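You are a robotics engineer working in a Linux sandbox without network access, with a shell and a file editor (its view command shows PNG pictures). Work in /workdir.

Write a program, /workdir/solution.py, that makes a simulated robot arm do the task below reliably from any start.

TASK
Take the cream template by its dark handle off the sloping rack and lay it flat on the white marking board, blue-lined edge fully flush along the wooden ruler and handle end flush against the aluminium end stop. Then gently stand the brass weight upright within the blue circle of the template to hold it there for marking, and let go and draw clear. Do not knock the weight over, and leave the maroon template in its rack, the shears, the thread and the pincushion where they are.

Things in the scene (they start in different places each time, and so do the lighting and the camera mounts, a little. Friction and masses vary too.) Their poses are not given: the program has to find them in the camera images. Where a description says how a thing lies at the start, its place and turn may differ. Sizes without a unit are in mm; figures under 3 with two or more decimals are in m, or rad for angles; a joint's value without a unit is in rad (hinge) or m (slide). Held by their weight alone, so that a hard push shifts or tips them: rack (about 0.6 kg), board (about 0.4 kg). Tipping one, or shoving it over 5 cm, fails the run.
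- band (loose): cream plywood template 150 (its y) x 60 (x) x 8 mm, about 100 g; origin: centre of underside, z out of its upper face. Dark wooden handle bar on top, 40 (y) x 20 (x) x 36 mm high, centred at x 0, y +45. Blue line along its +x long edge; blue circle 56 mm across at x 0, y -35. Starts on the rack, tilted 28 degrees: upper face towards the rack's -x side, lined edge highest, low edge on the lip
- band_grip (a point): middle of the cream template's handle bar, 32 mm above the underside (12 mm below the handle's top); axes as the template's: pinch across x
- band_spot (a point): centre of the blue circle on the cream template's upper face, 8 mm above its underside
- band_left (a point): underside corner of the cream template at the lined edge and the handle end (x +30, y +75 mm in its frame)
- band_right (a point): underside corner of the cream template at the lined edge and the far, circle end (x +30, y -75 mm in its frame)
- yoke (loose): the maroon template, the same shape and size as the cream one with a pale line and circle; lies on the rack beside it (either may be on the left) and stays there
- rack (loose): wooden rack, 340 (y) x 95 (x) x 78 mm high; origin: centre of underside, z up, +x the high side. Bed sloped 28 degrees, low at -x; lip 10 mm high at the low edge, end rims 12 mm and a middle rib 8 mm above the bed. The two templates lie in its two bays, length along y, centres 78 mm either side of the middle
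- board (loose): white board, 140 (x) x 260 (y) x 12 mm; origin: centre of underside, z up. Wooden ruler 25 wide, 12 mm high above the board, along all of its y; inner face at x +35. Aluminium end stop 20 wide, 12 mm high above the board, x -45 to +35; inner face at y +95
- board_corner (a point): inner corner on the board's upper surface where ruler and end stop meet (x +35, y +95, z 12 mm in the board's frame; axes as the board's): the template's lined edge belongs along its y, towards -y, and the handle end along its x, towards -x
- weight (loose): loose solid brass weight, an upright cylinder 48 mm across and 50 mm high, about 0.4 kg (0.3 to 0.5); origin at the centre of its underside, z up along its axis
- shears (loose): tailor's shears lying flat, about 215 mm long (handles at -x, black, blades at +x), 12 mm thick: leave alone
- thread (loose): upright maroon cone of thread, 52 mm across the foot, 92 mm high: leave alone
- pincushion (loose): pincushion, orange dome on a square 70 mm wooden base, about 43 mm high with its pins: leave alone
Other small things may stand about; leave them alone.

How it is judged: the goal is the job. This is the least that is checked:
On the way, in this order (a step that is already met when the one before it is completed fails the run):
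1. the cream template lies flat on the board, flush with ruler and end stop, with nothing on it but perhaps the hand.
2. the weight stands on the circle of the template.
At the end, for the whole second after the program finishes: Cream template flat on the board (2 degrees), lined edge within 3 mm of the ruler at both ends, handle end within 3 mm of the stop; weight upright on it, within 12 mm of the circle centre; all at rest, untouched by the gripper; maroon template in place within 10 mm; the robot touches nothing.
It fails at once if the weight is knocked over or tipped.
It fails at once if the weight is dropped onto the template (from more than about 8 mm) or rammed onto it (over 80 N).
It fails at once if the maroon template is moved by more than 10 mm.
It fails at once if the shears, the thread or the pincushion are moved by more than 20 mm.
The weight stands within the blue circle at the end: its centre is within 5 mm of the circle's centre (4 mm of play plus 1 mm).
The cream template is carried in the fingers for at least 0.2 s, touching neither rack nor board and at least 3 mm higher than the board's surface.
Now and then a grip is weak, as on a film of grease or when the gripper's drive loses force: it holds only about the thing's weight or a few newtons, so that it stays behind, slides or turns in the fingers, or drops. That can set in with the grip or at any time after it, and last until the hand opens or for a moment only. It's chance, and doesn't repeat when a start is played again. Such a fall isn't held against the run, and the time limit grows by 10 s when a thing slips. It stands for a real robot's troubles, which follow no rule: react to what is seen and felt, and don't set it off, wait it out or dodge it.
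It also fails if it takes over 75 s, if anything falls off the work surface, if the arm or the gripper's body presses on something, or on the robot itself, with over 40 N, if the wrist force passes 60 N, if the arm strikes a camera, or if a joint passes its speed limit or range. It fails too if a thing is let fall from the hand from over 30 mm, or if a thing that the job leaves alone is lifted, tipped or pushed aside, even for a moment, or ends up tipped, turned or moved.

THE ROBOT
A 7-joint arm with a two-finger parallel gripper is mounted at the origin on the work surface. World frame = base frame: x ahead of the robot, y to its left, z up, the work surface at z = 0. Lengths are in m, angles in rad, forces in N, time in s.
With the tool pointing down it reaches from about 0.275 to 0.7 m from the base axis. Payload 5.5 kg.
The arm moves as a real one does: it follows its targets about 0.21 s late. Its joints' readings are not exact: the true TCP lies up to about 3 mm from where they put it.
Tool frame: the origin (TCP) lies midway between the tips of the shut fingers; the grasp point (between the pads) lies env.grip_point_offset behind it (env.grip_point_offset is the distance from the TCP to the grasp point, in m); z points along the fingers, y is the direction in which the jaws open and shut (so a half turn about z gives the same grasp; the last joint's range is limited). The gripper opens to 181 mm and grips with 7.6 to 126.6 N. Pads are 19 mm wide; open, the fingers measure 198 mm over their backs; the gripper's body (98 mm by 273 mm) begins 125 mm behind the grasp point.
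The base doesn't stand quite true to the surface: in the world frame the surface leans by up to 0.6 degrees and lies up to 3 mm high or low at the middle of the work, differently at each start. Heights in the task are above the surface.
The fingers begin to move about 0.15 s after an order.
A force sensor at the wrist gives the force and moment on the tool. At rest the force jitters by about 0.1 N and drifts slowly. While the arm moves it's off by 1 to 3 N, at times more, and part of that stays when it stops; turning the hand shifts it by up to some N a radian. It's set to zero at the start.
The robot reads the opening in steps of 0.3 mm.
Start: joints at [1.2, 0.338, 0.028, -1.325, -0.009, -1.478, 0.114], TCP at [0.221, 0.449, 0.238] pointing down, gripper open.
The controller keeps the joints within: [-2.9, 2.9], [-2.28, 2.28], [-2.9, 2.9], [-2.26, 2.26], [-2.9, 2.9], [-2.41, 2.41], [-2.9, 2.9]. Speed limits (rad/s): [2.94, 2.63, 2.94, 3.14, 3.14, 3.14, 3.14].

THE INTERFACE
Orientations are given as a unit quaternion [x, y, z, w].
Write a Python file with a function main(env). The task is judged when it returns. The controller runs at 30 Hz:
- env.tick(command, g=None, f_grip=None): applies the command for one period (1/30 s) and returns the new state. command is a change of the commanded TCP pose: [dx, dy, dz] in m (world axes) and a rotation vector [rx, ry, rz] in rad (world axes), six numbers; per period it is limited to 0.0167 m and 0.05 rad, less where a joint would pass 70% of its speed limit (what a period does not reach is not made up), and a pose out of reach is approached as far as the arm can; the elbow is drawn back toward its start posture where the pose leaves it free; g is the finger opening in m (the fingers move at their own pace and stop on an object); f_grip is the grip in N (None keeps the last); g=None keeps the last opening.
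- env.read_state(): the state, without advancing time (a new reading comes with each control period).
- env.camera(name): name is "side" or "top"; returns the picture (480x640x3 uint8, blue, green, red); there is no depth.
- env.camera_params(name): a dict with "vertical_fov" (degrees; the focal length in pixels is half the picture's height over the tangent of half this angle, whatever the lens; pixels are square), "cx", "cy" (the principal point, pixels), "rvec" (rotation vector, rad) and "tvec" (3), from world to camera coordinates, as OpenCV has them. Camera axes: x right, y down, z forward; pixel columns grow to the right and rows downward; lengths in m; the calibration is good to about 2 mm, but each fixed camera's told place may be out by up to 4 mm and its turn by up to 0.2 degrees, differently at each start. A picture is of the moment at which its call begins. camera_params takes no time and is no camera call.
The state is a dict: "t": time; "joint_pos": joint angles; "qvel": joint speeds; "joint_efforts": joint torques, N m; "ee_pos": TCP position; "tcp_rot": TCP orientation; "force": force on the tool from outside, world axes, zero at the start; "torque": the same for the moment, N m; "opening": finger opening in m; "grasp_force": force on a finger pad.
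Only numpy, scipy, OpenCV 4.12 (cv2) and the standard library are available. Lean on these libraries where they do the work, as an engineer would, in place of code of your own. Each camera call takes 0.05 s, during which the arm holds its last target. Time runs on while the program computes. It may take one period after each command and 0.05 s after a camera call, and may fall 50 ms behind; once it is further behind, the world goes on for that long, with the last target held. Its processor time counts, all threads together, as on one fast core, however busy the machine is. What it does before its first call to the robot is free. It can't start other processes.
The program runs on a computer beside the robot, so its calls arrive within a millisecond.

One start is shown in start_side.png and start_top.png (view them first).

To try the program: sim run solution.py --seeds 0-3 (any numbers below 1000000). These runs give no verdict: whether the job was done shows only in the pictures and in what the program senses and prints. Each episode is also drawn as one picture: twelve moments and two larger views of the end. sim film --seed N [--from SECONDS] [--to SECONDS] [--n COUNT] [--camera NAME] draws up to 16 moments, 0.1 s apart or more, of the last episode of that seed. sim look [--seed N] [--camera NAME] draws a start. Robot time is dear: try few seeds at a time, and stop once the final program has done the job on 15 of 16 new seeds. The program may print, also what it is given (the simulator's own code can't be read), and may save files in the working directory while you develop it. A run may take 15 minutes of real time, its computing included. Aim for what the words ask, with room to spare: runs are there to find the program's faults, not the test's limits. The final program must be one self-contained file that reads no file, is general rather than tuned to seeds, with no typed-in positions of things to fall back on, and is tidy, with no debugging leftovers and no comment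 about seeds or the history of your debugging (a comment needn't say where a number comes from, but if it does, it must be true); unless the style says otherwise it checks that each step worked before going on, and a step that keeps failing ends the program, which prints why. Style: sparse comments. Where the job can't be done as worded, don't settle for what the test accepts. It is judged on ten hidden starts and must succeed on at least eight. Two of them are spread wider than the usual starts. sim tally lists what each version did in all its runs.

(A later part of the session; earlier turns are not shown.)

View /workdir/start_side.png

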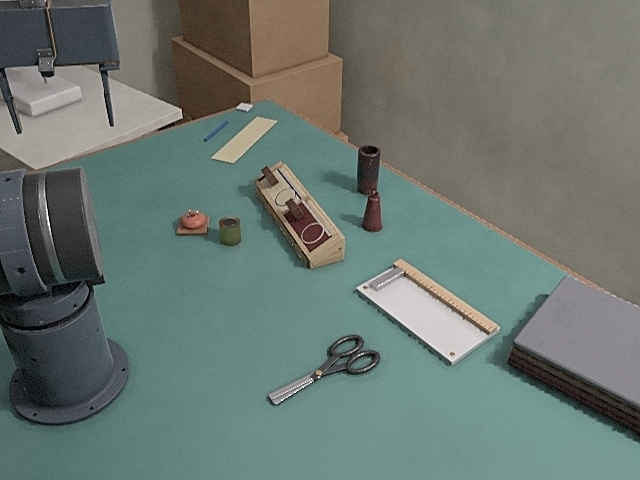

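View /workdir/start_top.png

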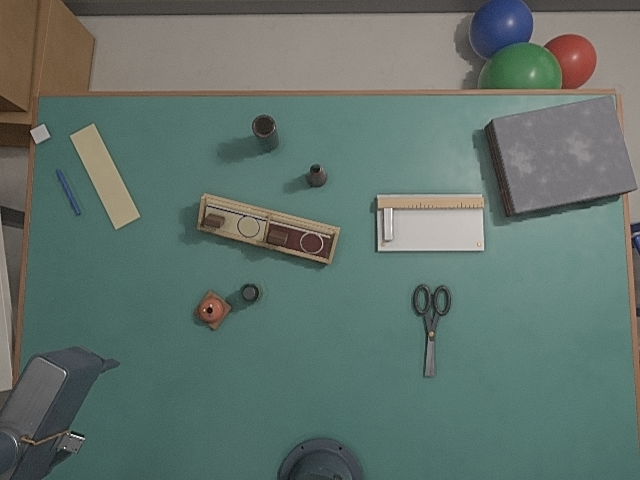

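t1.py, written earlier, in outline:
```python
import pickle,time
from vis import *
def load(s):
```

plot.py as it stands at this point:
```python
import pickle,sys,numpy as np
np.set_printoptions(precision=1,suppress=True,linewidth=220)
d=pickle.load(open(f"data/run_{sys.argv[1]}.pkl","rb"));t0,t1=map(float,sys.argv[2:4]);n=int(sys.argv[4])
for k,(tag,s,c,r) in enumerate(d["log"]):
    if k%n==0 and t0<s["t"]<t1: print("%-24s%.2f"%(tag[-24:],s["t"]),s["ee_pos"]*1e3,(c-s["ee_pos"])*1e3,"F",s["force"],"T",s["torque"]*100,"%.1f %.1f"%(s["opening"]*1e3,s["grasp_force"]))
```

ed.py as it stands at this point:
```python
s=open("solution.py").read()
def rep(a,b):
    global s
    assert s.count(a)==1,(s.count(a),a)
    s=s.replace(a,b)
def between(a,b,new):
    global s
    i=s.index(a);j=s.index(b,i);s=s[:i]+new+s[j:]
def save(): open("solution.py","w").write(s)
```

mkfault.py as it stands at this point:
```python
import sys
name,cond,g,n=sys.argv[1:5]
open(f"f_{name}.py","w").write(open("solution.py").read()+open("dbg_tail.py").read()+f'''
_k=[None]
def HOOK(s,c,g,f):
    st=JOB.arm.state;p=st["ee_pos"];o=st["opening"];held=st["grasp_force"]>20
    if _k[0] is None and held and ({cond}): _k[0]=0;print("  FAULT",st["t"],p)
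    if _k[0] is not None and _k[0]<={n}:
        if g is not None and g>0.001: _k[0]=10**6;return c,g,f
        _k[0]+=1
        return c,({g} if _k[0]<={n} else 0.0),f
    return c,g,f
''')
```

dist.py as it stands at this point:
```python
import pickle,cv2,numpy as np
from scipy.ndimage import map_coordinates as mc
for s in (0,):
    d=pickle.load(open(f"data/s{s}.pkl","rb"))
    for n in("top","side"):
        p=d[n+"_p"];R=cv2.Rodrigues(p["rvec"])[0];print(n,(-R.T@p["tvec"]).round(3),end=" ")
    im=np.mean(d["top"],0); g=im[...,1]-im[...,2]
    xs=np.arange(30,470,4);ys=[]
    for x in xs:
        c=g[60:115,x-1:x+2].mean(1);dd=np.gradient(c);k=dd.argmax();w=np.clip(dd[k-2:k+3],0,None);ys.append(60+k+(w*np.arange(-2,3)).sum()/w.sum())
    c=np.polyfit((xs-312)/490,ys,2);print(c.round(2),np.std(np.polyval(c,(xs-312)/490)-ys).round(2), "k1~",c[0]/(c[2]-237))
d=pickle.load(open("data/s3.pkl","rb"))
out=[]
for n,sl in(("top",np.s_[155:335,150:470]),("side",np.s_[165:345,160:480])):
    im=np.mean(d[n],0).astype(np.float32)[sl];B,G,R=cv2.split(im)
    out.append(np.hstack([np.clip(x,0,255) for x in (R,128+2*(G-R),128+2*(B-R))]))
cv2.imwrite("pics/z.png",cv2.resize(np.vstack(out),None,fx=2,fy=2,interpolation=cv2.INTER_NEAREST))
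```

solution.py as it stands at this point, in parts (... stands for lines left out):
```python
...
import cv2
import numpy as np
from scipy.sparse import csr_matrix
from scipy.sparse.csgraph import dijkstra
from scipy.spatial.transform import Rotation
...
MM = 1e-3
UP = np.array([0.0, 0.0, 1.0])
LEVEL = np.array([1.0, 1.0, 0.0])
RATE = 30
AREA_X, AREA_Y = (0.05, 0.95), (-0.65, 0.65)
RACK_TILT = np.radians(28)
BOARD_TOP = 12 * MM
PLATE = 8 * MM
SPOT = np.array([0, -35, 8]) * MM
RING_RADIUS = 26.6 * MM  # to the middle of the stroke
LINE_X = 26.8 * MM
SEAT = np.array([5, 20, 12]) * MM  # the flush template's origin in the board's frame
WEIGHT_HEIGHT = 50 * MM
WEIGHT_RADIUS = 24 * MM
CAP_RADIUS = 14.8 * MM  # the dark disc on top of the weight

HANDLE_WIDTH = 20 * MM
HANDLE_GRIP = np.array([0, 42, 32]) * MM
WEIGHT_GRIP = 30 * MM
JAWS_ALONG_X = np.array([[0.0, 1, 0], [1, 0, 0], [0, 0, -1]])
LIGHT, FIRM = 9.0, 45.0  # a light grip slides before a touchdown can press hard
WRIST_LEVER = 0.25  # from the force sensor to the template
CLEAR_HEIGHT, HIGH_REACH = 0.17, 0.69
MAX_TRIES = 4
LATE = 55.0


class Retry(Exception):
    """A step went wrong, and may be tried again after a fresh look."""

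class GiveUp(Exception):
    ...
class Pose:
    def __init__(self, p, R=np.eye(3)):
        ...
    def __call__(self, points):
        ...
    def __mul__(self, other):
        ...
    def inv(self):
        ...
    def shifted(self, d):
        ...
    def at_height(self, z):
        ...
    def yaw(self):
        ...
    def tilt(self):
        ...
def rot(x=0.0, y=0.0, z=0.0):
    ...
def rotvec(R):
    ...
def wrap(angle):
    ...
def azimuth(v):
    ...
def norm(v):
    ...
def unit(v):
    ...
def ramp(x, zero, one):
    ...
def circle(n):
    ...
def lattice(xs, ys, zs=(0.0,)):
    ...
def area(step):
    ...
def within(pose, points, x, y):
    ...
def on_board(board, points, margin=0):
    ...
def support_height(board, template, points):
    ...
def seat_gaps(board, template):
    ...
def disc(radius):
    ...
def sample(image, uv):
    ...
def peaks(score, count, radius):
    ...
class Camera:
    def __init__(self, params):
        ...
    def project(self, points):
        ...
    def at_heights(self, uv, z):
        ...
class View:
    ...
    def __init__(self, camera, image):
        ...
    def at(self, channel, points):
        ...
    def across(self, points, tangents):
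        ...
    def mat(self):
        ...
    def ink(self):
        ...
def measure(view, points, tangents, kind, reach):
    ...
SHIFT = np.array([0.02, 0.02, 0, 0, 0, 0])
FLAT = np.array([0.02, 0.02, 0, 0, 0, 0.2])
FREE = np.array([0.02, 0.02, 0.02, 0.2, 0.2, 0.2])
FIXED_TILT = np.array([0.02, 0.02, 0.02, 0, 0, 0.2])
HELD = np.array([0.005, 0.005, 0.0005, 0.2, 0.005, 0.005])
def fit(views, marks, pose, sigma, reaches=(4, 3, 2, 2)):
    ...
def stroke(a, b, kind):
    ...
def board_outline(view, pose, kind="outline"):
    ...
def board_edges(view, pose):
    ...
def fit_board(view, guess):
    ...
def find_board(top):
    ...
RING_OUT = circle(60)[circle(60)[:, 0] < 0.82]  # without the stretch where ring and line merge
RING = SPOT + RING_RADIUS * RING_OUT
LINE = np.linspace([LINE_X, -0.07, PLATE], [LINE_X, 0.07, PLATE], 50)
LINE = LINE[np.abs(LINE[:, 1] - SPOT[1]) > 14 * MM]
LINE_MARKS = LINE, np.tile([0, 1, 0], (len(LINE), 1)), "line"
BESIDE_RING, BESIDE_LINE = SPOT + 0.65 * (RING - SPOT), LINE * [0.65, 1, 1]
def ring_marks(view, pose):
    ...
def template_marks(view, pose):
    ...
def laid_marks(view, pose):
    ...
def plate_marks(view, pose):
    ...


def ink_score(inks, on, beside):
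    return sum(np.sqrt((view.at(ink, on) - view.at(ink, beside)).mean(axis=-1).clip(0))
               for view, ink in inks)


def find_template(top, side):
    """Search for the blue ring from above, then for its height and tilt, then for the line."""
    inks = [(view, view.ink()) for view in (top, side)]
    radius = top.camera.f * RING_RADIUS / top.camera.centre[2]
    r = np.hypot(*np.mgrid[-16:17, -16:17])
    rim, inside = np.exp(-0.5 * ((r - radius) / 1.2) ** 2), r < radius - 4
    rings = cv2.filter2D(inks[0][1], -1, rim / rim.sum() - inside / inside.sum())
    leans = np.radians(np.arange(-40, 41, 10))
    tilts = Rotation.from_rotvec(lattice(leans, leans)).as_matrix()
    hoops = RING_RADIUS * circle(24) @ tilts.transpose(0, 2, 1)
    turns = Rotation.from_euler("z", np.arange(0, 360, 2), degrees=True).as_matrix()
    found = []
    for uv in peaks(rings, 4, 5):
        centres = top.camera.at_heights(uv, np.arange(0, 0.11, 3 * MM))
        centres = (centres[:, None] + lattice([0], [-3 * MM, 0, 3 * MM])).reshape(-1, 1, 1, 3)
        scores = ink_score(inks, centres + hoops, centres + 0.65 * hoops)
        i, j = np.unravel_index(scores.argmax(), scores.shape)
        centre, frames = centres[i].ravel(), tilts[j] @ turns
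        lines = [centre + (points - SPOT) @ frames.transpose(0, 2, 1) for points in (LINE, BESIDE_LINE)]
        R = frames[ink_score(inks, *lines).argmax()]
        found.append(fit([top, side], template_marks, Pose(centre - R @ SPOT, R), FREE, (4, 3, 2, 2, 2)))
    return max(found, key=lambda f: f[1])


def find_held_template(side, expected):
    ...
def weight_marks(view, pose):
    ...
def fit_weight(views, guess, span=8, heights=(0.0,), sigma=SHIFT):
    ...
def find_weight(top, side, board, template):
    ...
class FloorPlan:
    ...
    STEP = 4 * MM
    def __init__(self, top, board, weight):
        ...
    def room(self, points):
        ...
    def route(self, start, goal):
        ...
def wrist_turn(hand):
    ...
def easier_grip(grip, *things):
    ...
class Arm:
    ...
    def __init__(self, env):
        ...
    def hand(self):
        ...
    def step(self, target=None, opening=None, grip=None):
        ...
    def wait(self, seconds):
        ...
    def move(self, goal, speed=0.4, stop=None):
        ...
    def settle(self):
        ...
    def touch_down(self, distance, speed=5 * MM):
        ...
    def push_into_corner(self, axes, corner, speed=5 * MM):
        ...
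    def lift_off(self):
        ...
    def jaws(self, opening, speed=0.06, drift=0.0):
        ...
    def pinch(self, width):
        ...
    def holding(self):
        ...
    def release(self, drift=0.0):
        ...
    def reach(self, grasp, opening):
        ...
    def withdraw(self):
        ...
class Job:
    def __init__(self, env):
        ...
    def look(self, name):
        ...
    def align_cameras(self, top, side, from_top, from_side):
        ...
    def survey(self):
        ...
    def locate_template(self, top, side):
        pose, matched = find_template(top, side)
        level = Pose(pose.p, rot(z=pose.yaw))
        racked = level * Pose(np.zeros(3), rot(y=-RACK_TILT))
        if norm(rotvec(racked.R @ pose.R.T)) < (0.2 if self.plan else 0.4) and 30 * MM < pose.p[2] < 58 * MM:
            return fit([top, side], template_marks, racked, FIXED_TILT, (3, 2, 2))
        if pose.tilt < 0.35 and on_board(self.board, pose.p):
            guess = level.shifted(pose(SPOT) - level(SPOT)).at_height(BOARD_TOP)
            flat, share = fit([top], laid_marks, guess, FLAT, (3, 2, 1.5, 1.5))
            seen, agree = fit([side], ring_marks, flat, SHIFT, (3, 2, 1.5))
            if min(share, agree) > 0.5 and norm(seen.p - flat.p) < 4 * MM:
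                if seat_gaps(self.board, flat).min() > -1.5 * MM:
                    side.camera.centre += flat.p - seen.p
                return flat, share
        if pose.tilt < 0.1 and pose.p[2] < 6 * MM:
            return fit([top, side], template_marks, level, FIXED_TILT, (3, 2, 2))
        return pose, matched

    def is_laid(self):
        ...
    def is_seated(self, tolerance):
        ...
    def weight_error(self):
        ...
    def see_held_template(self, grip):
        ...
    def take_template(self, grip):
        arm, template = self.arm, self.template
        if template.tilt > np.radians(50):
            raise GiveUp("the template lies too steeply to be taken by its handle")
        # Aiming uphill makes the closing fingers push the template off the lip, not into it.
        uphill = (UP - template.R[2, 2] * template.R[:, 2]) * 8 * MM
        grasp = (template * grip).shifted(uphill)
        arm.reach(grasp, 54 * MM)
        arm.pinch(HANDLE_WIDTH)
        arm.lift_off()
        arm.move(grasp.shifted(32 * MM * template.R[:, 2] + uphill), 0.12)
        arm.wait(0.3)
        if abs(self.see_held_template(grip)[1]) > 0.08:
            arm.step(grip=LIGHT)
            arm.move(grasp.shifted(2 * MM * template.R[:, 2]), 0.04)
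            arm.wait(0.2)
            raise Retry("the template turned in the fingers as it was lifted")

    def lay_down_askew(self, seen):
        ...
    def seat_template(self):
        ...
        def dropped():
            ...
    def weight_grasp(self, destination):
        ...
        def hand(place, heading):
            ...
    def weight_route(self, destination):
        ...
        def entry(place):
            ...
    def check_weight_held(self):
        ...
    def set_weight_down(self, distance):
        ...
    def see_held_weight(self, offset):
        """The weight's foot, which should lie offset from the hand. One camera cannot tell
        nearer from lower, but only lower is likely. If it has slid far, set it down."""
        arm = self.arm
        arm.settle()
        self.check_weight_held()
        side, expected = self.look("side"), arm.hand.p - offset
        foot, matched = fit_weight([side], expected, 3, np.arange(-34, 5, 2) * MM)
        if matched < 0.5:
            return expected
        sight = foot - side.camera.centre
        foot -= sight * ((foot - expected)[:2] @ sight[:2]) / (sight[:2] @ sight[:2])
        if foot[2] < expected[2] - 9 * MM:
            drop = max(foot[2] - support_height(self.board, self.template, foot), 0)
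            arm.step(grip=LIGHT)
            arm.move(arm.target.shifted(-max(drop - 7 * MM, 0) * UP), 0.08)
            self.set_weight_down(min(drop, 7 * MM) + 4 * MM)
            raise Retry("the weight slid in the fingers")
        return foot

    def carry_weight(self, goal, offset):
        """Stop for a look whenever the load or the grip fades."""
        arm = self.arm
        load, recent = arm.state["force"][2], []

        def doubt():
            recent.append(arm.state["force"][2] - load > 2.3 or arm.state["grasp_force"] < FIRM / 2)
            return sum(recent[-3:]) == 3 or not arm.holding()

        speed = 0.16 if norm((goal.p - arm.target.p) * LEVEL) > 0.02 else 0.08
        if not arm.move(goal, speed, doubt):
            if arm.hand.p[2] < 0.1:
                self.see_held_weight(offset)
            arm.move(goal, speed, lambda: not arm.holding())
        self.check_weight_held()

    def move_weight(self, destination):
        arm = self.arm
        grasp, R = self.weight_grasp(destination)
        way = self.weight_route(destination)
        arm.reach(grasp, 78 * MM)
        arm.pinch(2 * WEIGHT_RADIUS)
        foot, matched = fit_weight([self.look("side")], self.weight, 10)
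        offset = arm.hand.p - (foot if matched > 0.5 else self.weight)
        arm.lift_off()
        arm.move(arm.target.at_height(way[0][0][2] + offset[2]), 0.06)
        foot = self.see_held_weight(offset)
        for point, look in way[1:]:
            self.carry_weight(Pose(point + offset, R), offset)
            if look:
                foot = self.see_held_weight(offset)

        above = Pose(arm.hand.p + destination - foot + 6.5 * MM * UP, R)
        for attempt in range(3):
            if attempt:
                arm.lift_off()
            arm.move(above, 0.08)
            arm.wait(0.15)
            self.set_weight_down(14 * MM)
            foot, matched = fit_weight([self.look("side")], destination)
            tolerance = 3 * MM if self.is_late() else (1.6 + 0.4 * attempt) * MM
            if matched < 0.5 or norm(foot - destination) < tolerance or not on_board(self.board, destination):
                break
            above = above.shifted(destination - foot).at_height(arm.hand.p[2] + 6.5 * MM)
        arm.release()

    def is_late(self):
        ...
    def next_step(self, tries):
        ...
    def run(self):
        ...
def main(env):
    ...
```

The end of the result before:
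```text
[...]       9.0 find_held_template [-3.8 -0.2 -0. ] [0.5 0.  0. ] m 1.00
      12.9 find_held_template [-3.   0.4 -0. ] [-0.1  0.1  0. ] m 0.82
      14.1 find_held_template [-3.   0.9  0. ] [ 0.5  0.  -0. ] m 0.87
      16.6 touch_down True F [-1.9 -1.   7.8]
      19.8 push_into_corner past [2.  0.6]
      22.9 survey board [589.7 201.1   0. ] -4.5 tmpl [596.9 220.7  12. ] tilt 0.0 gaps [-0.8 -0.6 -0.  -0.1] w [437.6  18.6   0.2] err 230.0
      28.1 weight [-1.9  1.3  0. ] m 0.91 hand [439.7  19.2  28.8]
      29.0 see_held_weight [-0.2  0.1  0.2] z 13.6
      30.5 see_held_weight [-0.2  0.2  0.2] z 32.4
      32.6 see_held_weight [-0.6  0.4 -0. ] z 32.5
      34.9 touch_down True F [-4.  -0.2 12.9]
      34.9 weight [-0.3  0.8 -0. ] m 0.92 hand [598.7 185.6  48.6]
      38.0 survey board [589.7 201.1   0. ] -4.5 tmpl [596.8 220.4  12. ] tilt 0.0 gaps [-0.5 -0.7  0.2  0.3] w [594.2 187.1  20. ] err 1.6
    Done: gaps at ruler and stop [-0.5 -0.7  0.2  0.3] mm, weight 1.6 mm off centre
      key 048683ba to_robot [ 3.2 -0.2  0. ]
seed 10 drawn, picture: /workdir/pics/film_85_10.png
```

```bash
cd /workdir; cat > t13.py <<'E'
import pickle,sys
from solution import *
from t1 import crop
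np.set_printoptions(precision=1,suppress=True,linewidth=220)
d=pickle.load(open(f"data/run_{sys.argv[1]}.pkl","rb"));P=d["pics"];out=[]
for i in [i for i,p in enumerate(P) if p[0]=="top"][1:3]:
    V=[]
    for k in(0,1):
        c=Camera(d["cams"][k]);c.centre=P[i+k][4];V.append(View(c,P[i+k][3]))
    T,m=find_template(*V);print(T.p*1e3,np.degrees(Rotation.from_matrix(T.R).as_euler("ZXY")),m)
    out.append(np.hstack([crop(v,P[i+k][3],np.array([.62,.13,.04]),T(np.vstack([RING,LINE,[HANDLE_GRIP]])),70,5) for k,v in enumerate(V)]))
cv2.imwrite("pics/z.png",np.vstack(out))
E
python3 t13.py 7f28bfec; python3 plot.py f0bcaf3f 5.5 7.3 3
```

View /workdir/pics/z.png

View /workdir/pics/film_87_5.png

```text
[440.8 716.   20.7] [84.1 -6.5 27.6] 0.5224719101123596
[625.8 138.2  35.7] [ 8.  -5.9 -7.3] 0.5449438202247191
take_template.lift_off  5.56 [578.1 -69.2  66.3] [0.7 1.2 5.6] F [-0.5 -1.3 -1.1] T [129.1  72.1 -15.8] 20.1 6.2
take_template.move      5.66 [578.1 -69.2  69.1] [0.5 1.2 3.5] F [-0.1 -0.2 -0.8] T [126.6  69.2 -11. ] 20.1 6.2
take_template.move      5.76 [578.3 -69.1  71.8] [-1.3  1.3  3.9] F [-0.9 -0.2 -0.9] T [124.5  63.4  -7.2] 20.1 6.2
take_template.move      5.86 [577.3 -69.4  74.4] [-3.7  2.1  7.7] F [-0.9 -0.4 -2.2] T [131.4  71.2 -11.4] 20.1 6.2
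take_template.move      5.96 [576.4 -69.4  79.3] [-6.5  2.6  9.7] F [-0.4 -0.8 -1.3] T [124.6  71.3 -13.5] 20.1 6.2
take_template.move      6.06 [574.3 -67.8  85.6] [-6.5  1.3  7.5] F [-0.5 -0.8 -0.7] T [118.7  61.6  -8. ] 20.1 6.2
take_template.wait      6.16 [571.2 -66.5  90.8] [-4.  -0.   3.4] F [-0.6 -0.4 -1.1] T [116.   62.  -10.5] 19.4 6.2
take_template.wait      6.26 [569.4 -65.7  93.7] [-2.3 -0.9  0.5] F [-0.3  0.1  0.3] T [108.4  52.5  -3.8] 17.7 0.0
take_template.wait      6.36 [568.5 -65.8  94.5] [-1.3 -0.7 -0.2] F [-0.2 -0.  -0.3] T [108.8  55.6  -5.5] 17.0 0.1
tt.move                 6.46 [567.8 -66.4  94.5] [-0.6 -0.2  1. ] F [-0.3 -0.6 -0.6] T [107.3  52.7  -5.7] 17.0 0.2
tt.move                 6.56 [566.9 -67.3  95.6] [ 0.3  0.8 11.9] F [-0.2 -1.  -1.5] T [116.9  50.5  -0.5] 17.0 0.0
tt.move                 6.66 [563.4 -69.4 101.3] [ 3.8  2.9 26.2] F [-1.1 -0.5 -2.2] T [121.3  54.1  -1.7] 17.0 0.0
tt.move                 6.76 [562.5 -69.3 115.2] [ 4.7  2.8 31. ] F [ 0.3 -0.5 -2.2] T [116.4  55.4  -5.3] 17.0 0.0
seat_template.move      6.86 [564.9 -67.1 133.3] [ 2.2  0.6 20.9] F [ 0.9 -1.   1. ] T [106.4  47.   -1.6] 17.0 0.0
settle.wait             6.96 [566.5 -65.2 146.4] [ 0.6 -1.3  7.8] F [-0.1 -0.1  2.3] T [104.3  46.7   0.1] 17.0 0.0
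settle.wait             7.06 [567.2 -64.3 151.9] [-0.1 -2.2  2.3] F [-0.5  0.   1. ] T [106.5  48.2  -2.1] 17.0 0.0
settle.wait             7.16 [566.8 -65.2 153. ] [ 0.3 -1.3  1.2] F [-0.1 -0.8 -0.5] T [110.6  51.5  -3.2] 17.0 0.0
release.jaws            7.26 [566.6 -66.1 153.3] [ 0.5 -0.4  0.9] F [-0.2 -0.7 -0.8] T [109.2  50.5  -3.2] 17.0 0.0
```

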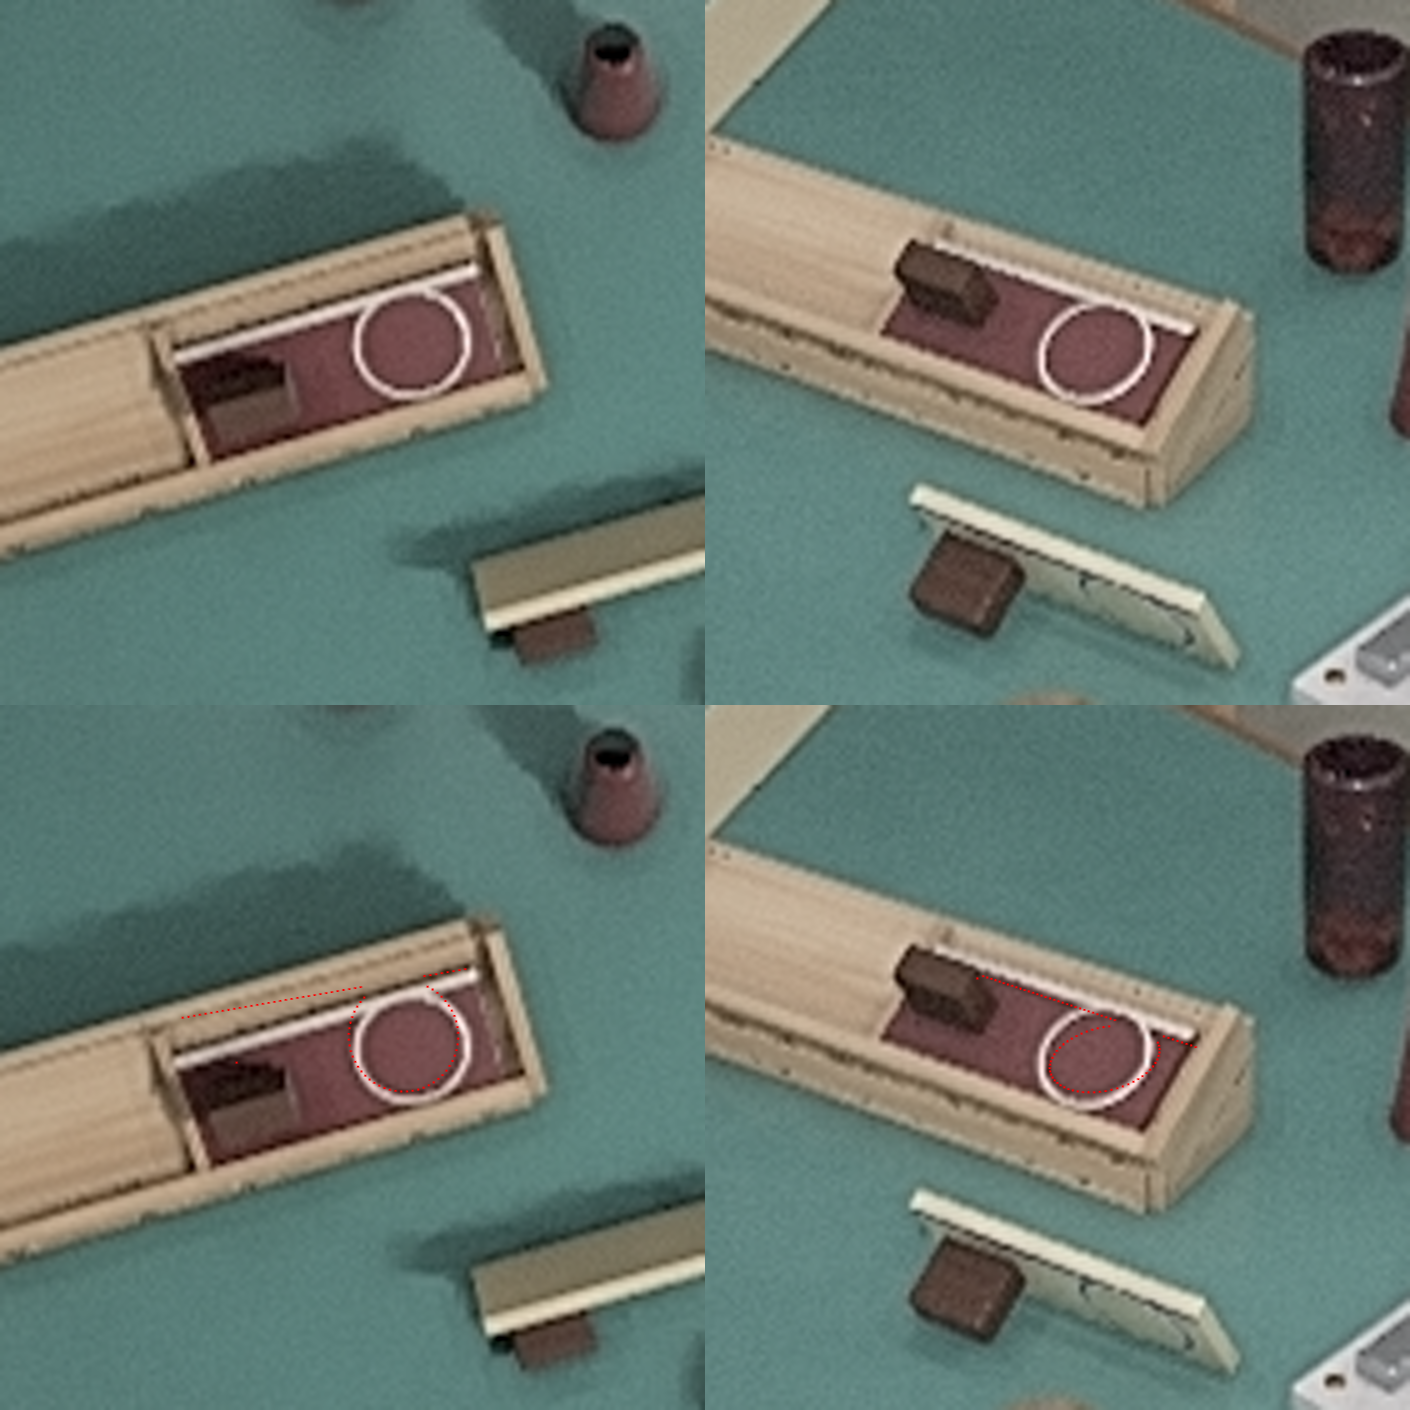

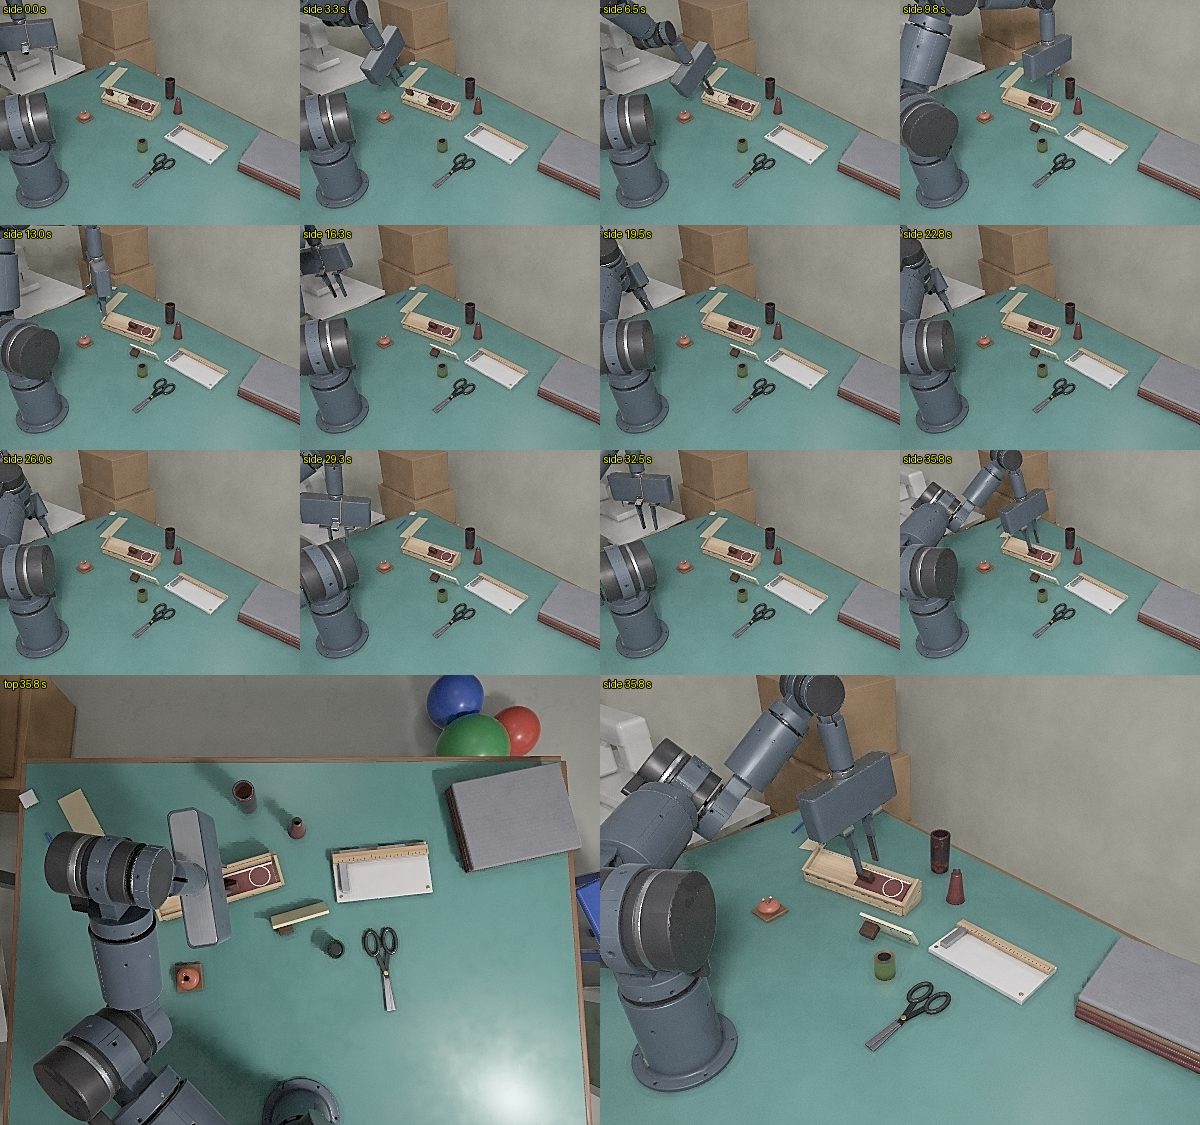

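```bash
cd /workdir; python3 - <<'E'
from ed import *
import ed
rep('''        found.append(fit([top, side], template_marks, Pose(centre - R @ SPOT, R), FREE, (4, 3, 2, 2, 2)))
''','''        pose, matched = fit([top, side], template_marks, Pose(centre - R @ SPOT, R), FREE, (4, 3, 2, 2, 2))
        found.append((pose, matched * looks_cream(top, pose)))
''')
rep('''def find_template(''','''def looks_cream(view, pose):
    face = pose(np.vstack([BESIDE_RING, BESIDE_LINE]))
    lum, green, yellow = (np.median(view.at(c, face)) for c in (view.lum, view.green, view.yellow))
    return lum > 90 and abs(green) < 14 and yellow > 10


def find_template(''')
rep('''        pose, matched = find_template(top, side)
''','''        pose, matched = find_template(top, side)
        if matched < 0.55:
            return pose, 0.0
''')
rep('''        if template.tilt > np.radians(50):
            raise GiveUp("the template lies too steeply to be taken by its handle")
''','''        if template.tilt > np.radians(50) or not 0.25 < norm(template(HANDLE_GRIP)[:2]) < 0.8:
            raise GiveUp("the template's handle is out of the hand's reach")
''')
rep("LIGHT, FIRM = 9.0, 45.0","LIGHT, FIRM = 9.0, 35.0")
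rep("MAX_TRIES = 4","MAX_TRIES = 5")
rep("expected[2] - 9 * MM:","expected[2] - 6 * MM:")
between("    def carry_weight(","    def move_weight",'''    def carry_weight(self, goal, offset):
        """Stop for a look whenever the load or the grip fades, or something is met."""
        arm = self.arm
        speed = 0.16 if norm((goal.p - arm.target.p) * LEVEL) > 0.02 else 0.08
        for _ in range(3):
            load, grip, fading = arm.state["force"], arm.state["grasp_force"], []

            def doubt():
                change = arm.state["force"] - load
                fading.append(change[2] > 2.5 or arm.state["grasp_force"] < grip / 2)
                return sum(fading[-3:]) == 3 or norm(change) > 8 or not arm.holding()

            if arm.move(goal, speed, doubt):
                return
            self.check_weight_held()
            if arm.hand.p[2] < 0.1:
                arm.step(Pose(arm.hand.p + 2 * MM * UP, arm.target.R), grip=LIGHT)
                self.see_held_weight(offset)
                arm.step(grip=FIRM)
                arm.wait(0.2)
            speed *= 0.7
        self.set_weight_down(arm.hand.p[2] - offset[2] + 4 * MM)
        raise Retry("the weight does not travel freely")

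''')
ed.save()
E
cat > t14.py <<'E'
from t1 import load
import pickle,numpy as np
from solution import *
r=[]
for s in range(60):
    d=pickle.load(open(f"data/s{s}.pkl","rb"));V=[View(Camera(d[n+"_p"]),d[n][0]) for n in("top","side")]
    b=find_board(V[0])[0];V[1].camera.centre+=b.p-fit_board(V[1],b)[0].p
    T,m=find_template(*V);f=T(np.vstack([BESIDE_RING,BESIDE_LINE]));r.append([m]+[np.median(V[0].at(c,f)) for c in(V[0].lum,V[0].green,V[0].yellow)])
print(np.min(r,0),np.max(r,0))
E
python3 t14.py; python3 t13.py 7f28bfec
cat > mke.sh <<'X'
cat solution.py dbg_tail.py > f_e.py; cat >> f_e.py <<'E'
_tt=Job.take_template;_n=[0]
def tt(s,grip):
    if _n[0]: return _tt(s,grip)
    sh=Job.see_held_template;Job.see_held_template=lambda a,b:(None,0.)
    try:_tt(s,Pose(grip.p,rot(x=-.65)@grip.R))
    finally: Job.see_held_template=sh
    s.arm.move(s.arm.target.shifted(.06*UP));_n[0]=s.arm.holding()
Job.take_template=tt
E
X
sh mke.sh
python3 mkfault.py c "o>.04 and p[1]<.0" 0.0495 5
python3 mkfault.py d "o>.04 and p[1]>.16" 0.0495 6
r(){ sim run f_$1.py --seeds $2 | grep -v -E "^1 run|printed" > out$1.txt; }
r e 6 & r c 8 & r d 12 & wait; cat oute.txt outc.txt outd.txt
```

```text
[  0.76966292 136.79777527 -13.90625     22.3125    ] [  0.98876404 221.34738159  -8.61328125  30.90234375]
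[642.6 118.7  31. ] [-38.1 -31.  -12.5] 0.0
[625.8 138.2  35.7] [ 8.  -5.9 -7.3] 0.0
seed 6: ran (48.5 s, 1.73 s of it while the program computed)
  peaks (forces smoothed over 0.04 s; joint_speed as a share of its limit): {'wrist_N': 15.98, 'joint_speed': 0.56}
      0.0 survey board [506.6 249.5   0. ] -10.9 tmpl [ 581.6 -103.7   42.2] tilt 28.0 gaps [-127.3 -136.5  351.1  354.3] w [451.1  60.6  -1.1] err 238.5
      9.4 find_held_template [ -2.3  24.2 -17.6] [37.7  0.  -0. ] m 0.91
      13.3 touch_down True F [-0.4  3.4  9.5]
    13.3 s, trying to seat the template: the template turned in the fingers
      16.1 survey board [506.7 249.5   0. ] -11.0 tmpl [498.8 264.6  12. ] tilt 0.0 gaps [15.6 15.6  6.6  6.7] w [450.9  60.   -0.5] err 176.4
      22.2 find_held_template [-0.2  0.2 -0. ] [ 0.6  0.  -0. ] m 0.91
      23.0 find_held_template [-0.4 -0.1 -0. ] [ 0.5  0.1 -0. ] m 0.90
      23.7 find_held_template [-0.5 -0.  -0. ] [ 0.7  0.  -0. ] m 0.84
      26.7 touch_down True F [-3.4  1.9 14.6]
      29.4 push_into_corner past [0.7 0.6]
      32.3 survey board [508.1 250.9   0. ] -11.2 tmpl [517.4 269.3  12. ] tilt 0.0 gaps [-0.4 -0.8  0.   0.2] w [450.5  60.3  -0.5] err 185.9
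      37.2 weight [-0.3  0.6 -0. ] m 0.90 hand [450.1  60.5  28.8]
      38.2 see_held_weight [-0.1  0.1  0.5] z 14.1
      39.5 see_held_weight [-0.1  0.1  0.5] z 33.6
      41.6 see_held_weight [-0.5  0.3  0.8] z 34.1
      43.9 touch_down True F [-3.3 -0.  11.6]
      43.9 weight [ 0.8  1.2 -0. ] m 0.92 hand [511.3 234.5  48.9]
      46.8 survey board [508.1 250.8   0. ] -11.3 tmpl [517.5 269.4  12. ] tilt 0.0 gaps [-0.3 -0.8 -0.2  0. ] w [511.5 235.7  20. ] err 1.0
    Done: gaps at ruler and stop [-0.3 -0.8 -0.2  0. ] mm, weight 1.0 mm off centre
      key f0bcaf3f to_robot [ 0.1 -0.  -0. ]
seed 6 drawn, picture: /workdir/pics/film_89_6.png
seed 8: ran (51.95 s, 1.78 s of it while the program computed)
  peaks (forces smoothed over 0.04 s; joint_speed as a share of its limit): {'wrist_N': 21.57, 'joint_speed': 0.56}
      0.0 survey board [ 647.2 -216.9   -0. ] 12.3 tmpl [520.8 176.4  42.8] tilt 28.0 gaps [  25.7   74.2 -378.6 -395.7] w [412.3 134.6  -0.9] err 113.1
      5.9 find_held_template [-2.  -1.1 -0.3] [-0.2  0.  -0.2] m 0.98
      8.7 find_held_template [-3.6  0.4 -0. ] [ 0.7  0.1 -0. ] m 0.75
      9.9 find_held_template [-3.5  0.5 -0. ] [ 0.7  0.1 -0. ] m 0.80
      12.8 touch_down True F [-2.5  1.7 13.1]
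      15.7 push_into_corner past [1.  1.7]
      19.4 survey board [ 647.8 -214.     0. ] 11.9 tmpl [ 649.2 -193.5   12. ] tilt 0.0 gaps [-0.5 -0.6  0.2  0.2] w [412.1 134.7  -1.1] err 437.6
      24.1 weight [ 1.4 -1.7 -0. ] m 0.82 hand [414.4 136.1  29.3]
      25.2 see_held_weight [ 0.1 -0.1 -0. ] z 13.1
      FAULT 26.4417 [ 0.4 -0.   0. ]
      29.4 touch_down True F [-2.9  4.5 20.3]
    29.4 s, trying to stand the weight on the circle: the weight slid in the fingers
      32.6 survey board [ 647.8 -214.     0. ] 11.9 tmpl [ 649.1 -193.5   12. ] tilt 0.0 gaps [-0.5 -0.5  0.2  0.2] w [409.2 -35.7   0.1] err 313.6
      38.0 weight [ 1.1 -1.8 -0. ] m 0.87 hand [412.1 -33.8  29.2]
      39.0 see_held_weight [ 0.2 -0.1 -0.1] z 13.8
      41.8 see_held_weight [-0.1  0.1 -0.8] z 32.0
      43.7 see_held_weight [-0.2  0.2 -1.7] z 31.4
      46.4 touch_down True F [-3.8  3.3 11.3]
      46.4 weight [-0.   0.2 -0. ] m 0.92 hand [ 659.4 -223.2   49.4]
      50.2 survey board [ 647.8 -214.     0. ] 11.9 tmpl [ 648.7 -191.1   12. ] tilt 0.0 gaps [-0.1 -0.9 -2.4 -2. ] w [ 656.6 -227.5   20. ] err 2.2
    Done: gaps at ruler and stop [-0.1 -0.9 -2.4 -2. ] mm, weight 2.2 mm off centre
      key fc574004 to_robot [2.5 0.5 0. ]
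seed 8 drawn, picture: /workdir/pics/film_88_8.png
seed 12: ran (61.73 s, 2.22 s of it while the program computed)
  peaks (forces smoothed over 0.04 s; joint_speed as a share of its limit): {'wrist_N': 16.41, 'joint_speed': 0.62}
      0.0 survey board [515.2 257.8  -0. ] -8.4 tmpl [ 574.3 -188.    48.5] tilt 28.0 gaps [-144.7  -80.6  470.9  448.2] w [466.3  56.2   1.5] err 289.4
      6.8 find_held_template [-3.  -1.2 -0. ] [ 0.4 -0.  -0. ] m 0.99
      9.4 find_held_template [-6. -4. -0.] [ 0.2 -0.   0. ] m 0.90
      10.6 find_held_template [-6. -3.  0.] [ 1. -0. -0.] m 0.85
      12.6 touch_down True F [0.4 0.8 3.5]
      15.7 push_into_corner past [2.1 4.3]
      18.6 survey board [518.4 261.    0. ] -8.8 tmpl [526.5 280.2  12. ] tilt 0.0 gaps [ 0.  -0.1 -0.3 -0.2] w [466.2  56.2   1.6] err 198.1
      23.6 weight [-1.1 -0.4 -0. ] m 0.90 hand [469.   55.8  30.2]
      24.6 see_held_weight [ 0.1 -0.1  0. ] z 15.0
      26.0 see_held_weight [-0.3  0.2  0. ] z 32.4
      FAULT 26.7583 [0.5 0.2 0.1]
    28.4 s, trying to stand the weight on the circle: the weight slipped out of the fingers
      31.4 survey board [518.4 261.    0. ] -8.8 tmpl [526.5 280.3  12.5] tilt 2.0 gaps [ 0.3 -0.5 -0.5 -0.2] w [465.6 187.8  12. ] err 80.5
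      36.1 weight [-1.9  0.8 -0. ] m 0.94 hand [467.3 186.9  41.4]
      37.2 see_held_weight [-0.   0.  -0.1] z 25.2
      38.0 see_held_weight [-0.1  0.1 -0. ] z 32.6
      39.4 see_held_weight [ 0.5 -0.3  0.4] z 33.2
      42.0 touch_down True F [-4.1  1.8 16.1]
      42.0 weight [-1.8 -1.5 -0. ] m 0.89 hand [468.2  53.8  29.9]
      45.3 survey board [518.4 261.    0. ] -8.8 tmpl [526.3 280.3  12. ] tilt 0.0 gaps [ 0.4 -0.1 -0.4 -0.2] w [464.4  54.7   1.4] err 200.0
      50.3 weight [-1.   0.9  0. ] m 0.94 hand [466.3  53.7  30.5]
      51.3 see_held_weight [ 0.  -0.  -0.3] z 14.4
      52.8 see_held_weight [ 0.  -0.  -0.3] z 32.0
      54.9 see_held_weight [-0.5  0.3 -0.6] z 32.3
      57.1 touch_down True F [-2.8 -0.1  8.3]
      57.1 weight [-0.7 -0.4 -0. ] m 0.88 hand [523.3 242.3  50.3]
      60.0 survey board [518.4 261.    0. ] -8.8 tmpl [526.2 280.   12. ] tilt 0.0 gaps [ 0.4 -0.1 -0.1  0.1] w [520.3 245.4  20. ] err 0.7
    Done: gaps at ruler and stop [ 0.4 -0.1 -0.1  0.1] mm, weight 0.7 mm off centre
      key e61f429b to_robot [ 3.4 -0.5  0. ]
seed 12 drawn, picture: /workdir/pics/film_90_12.png
```

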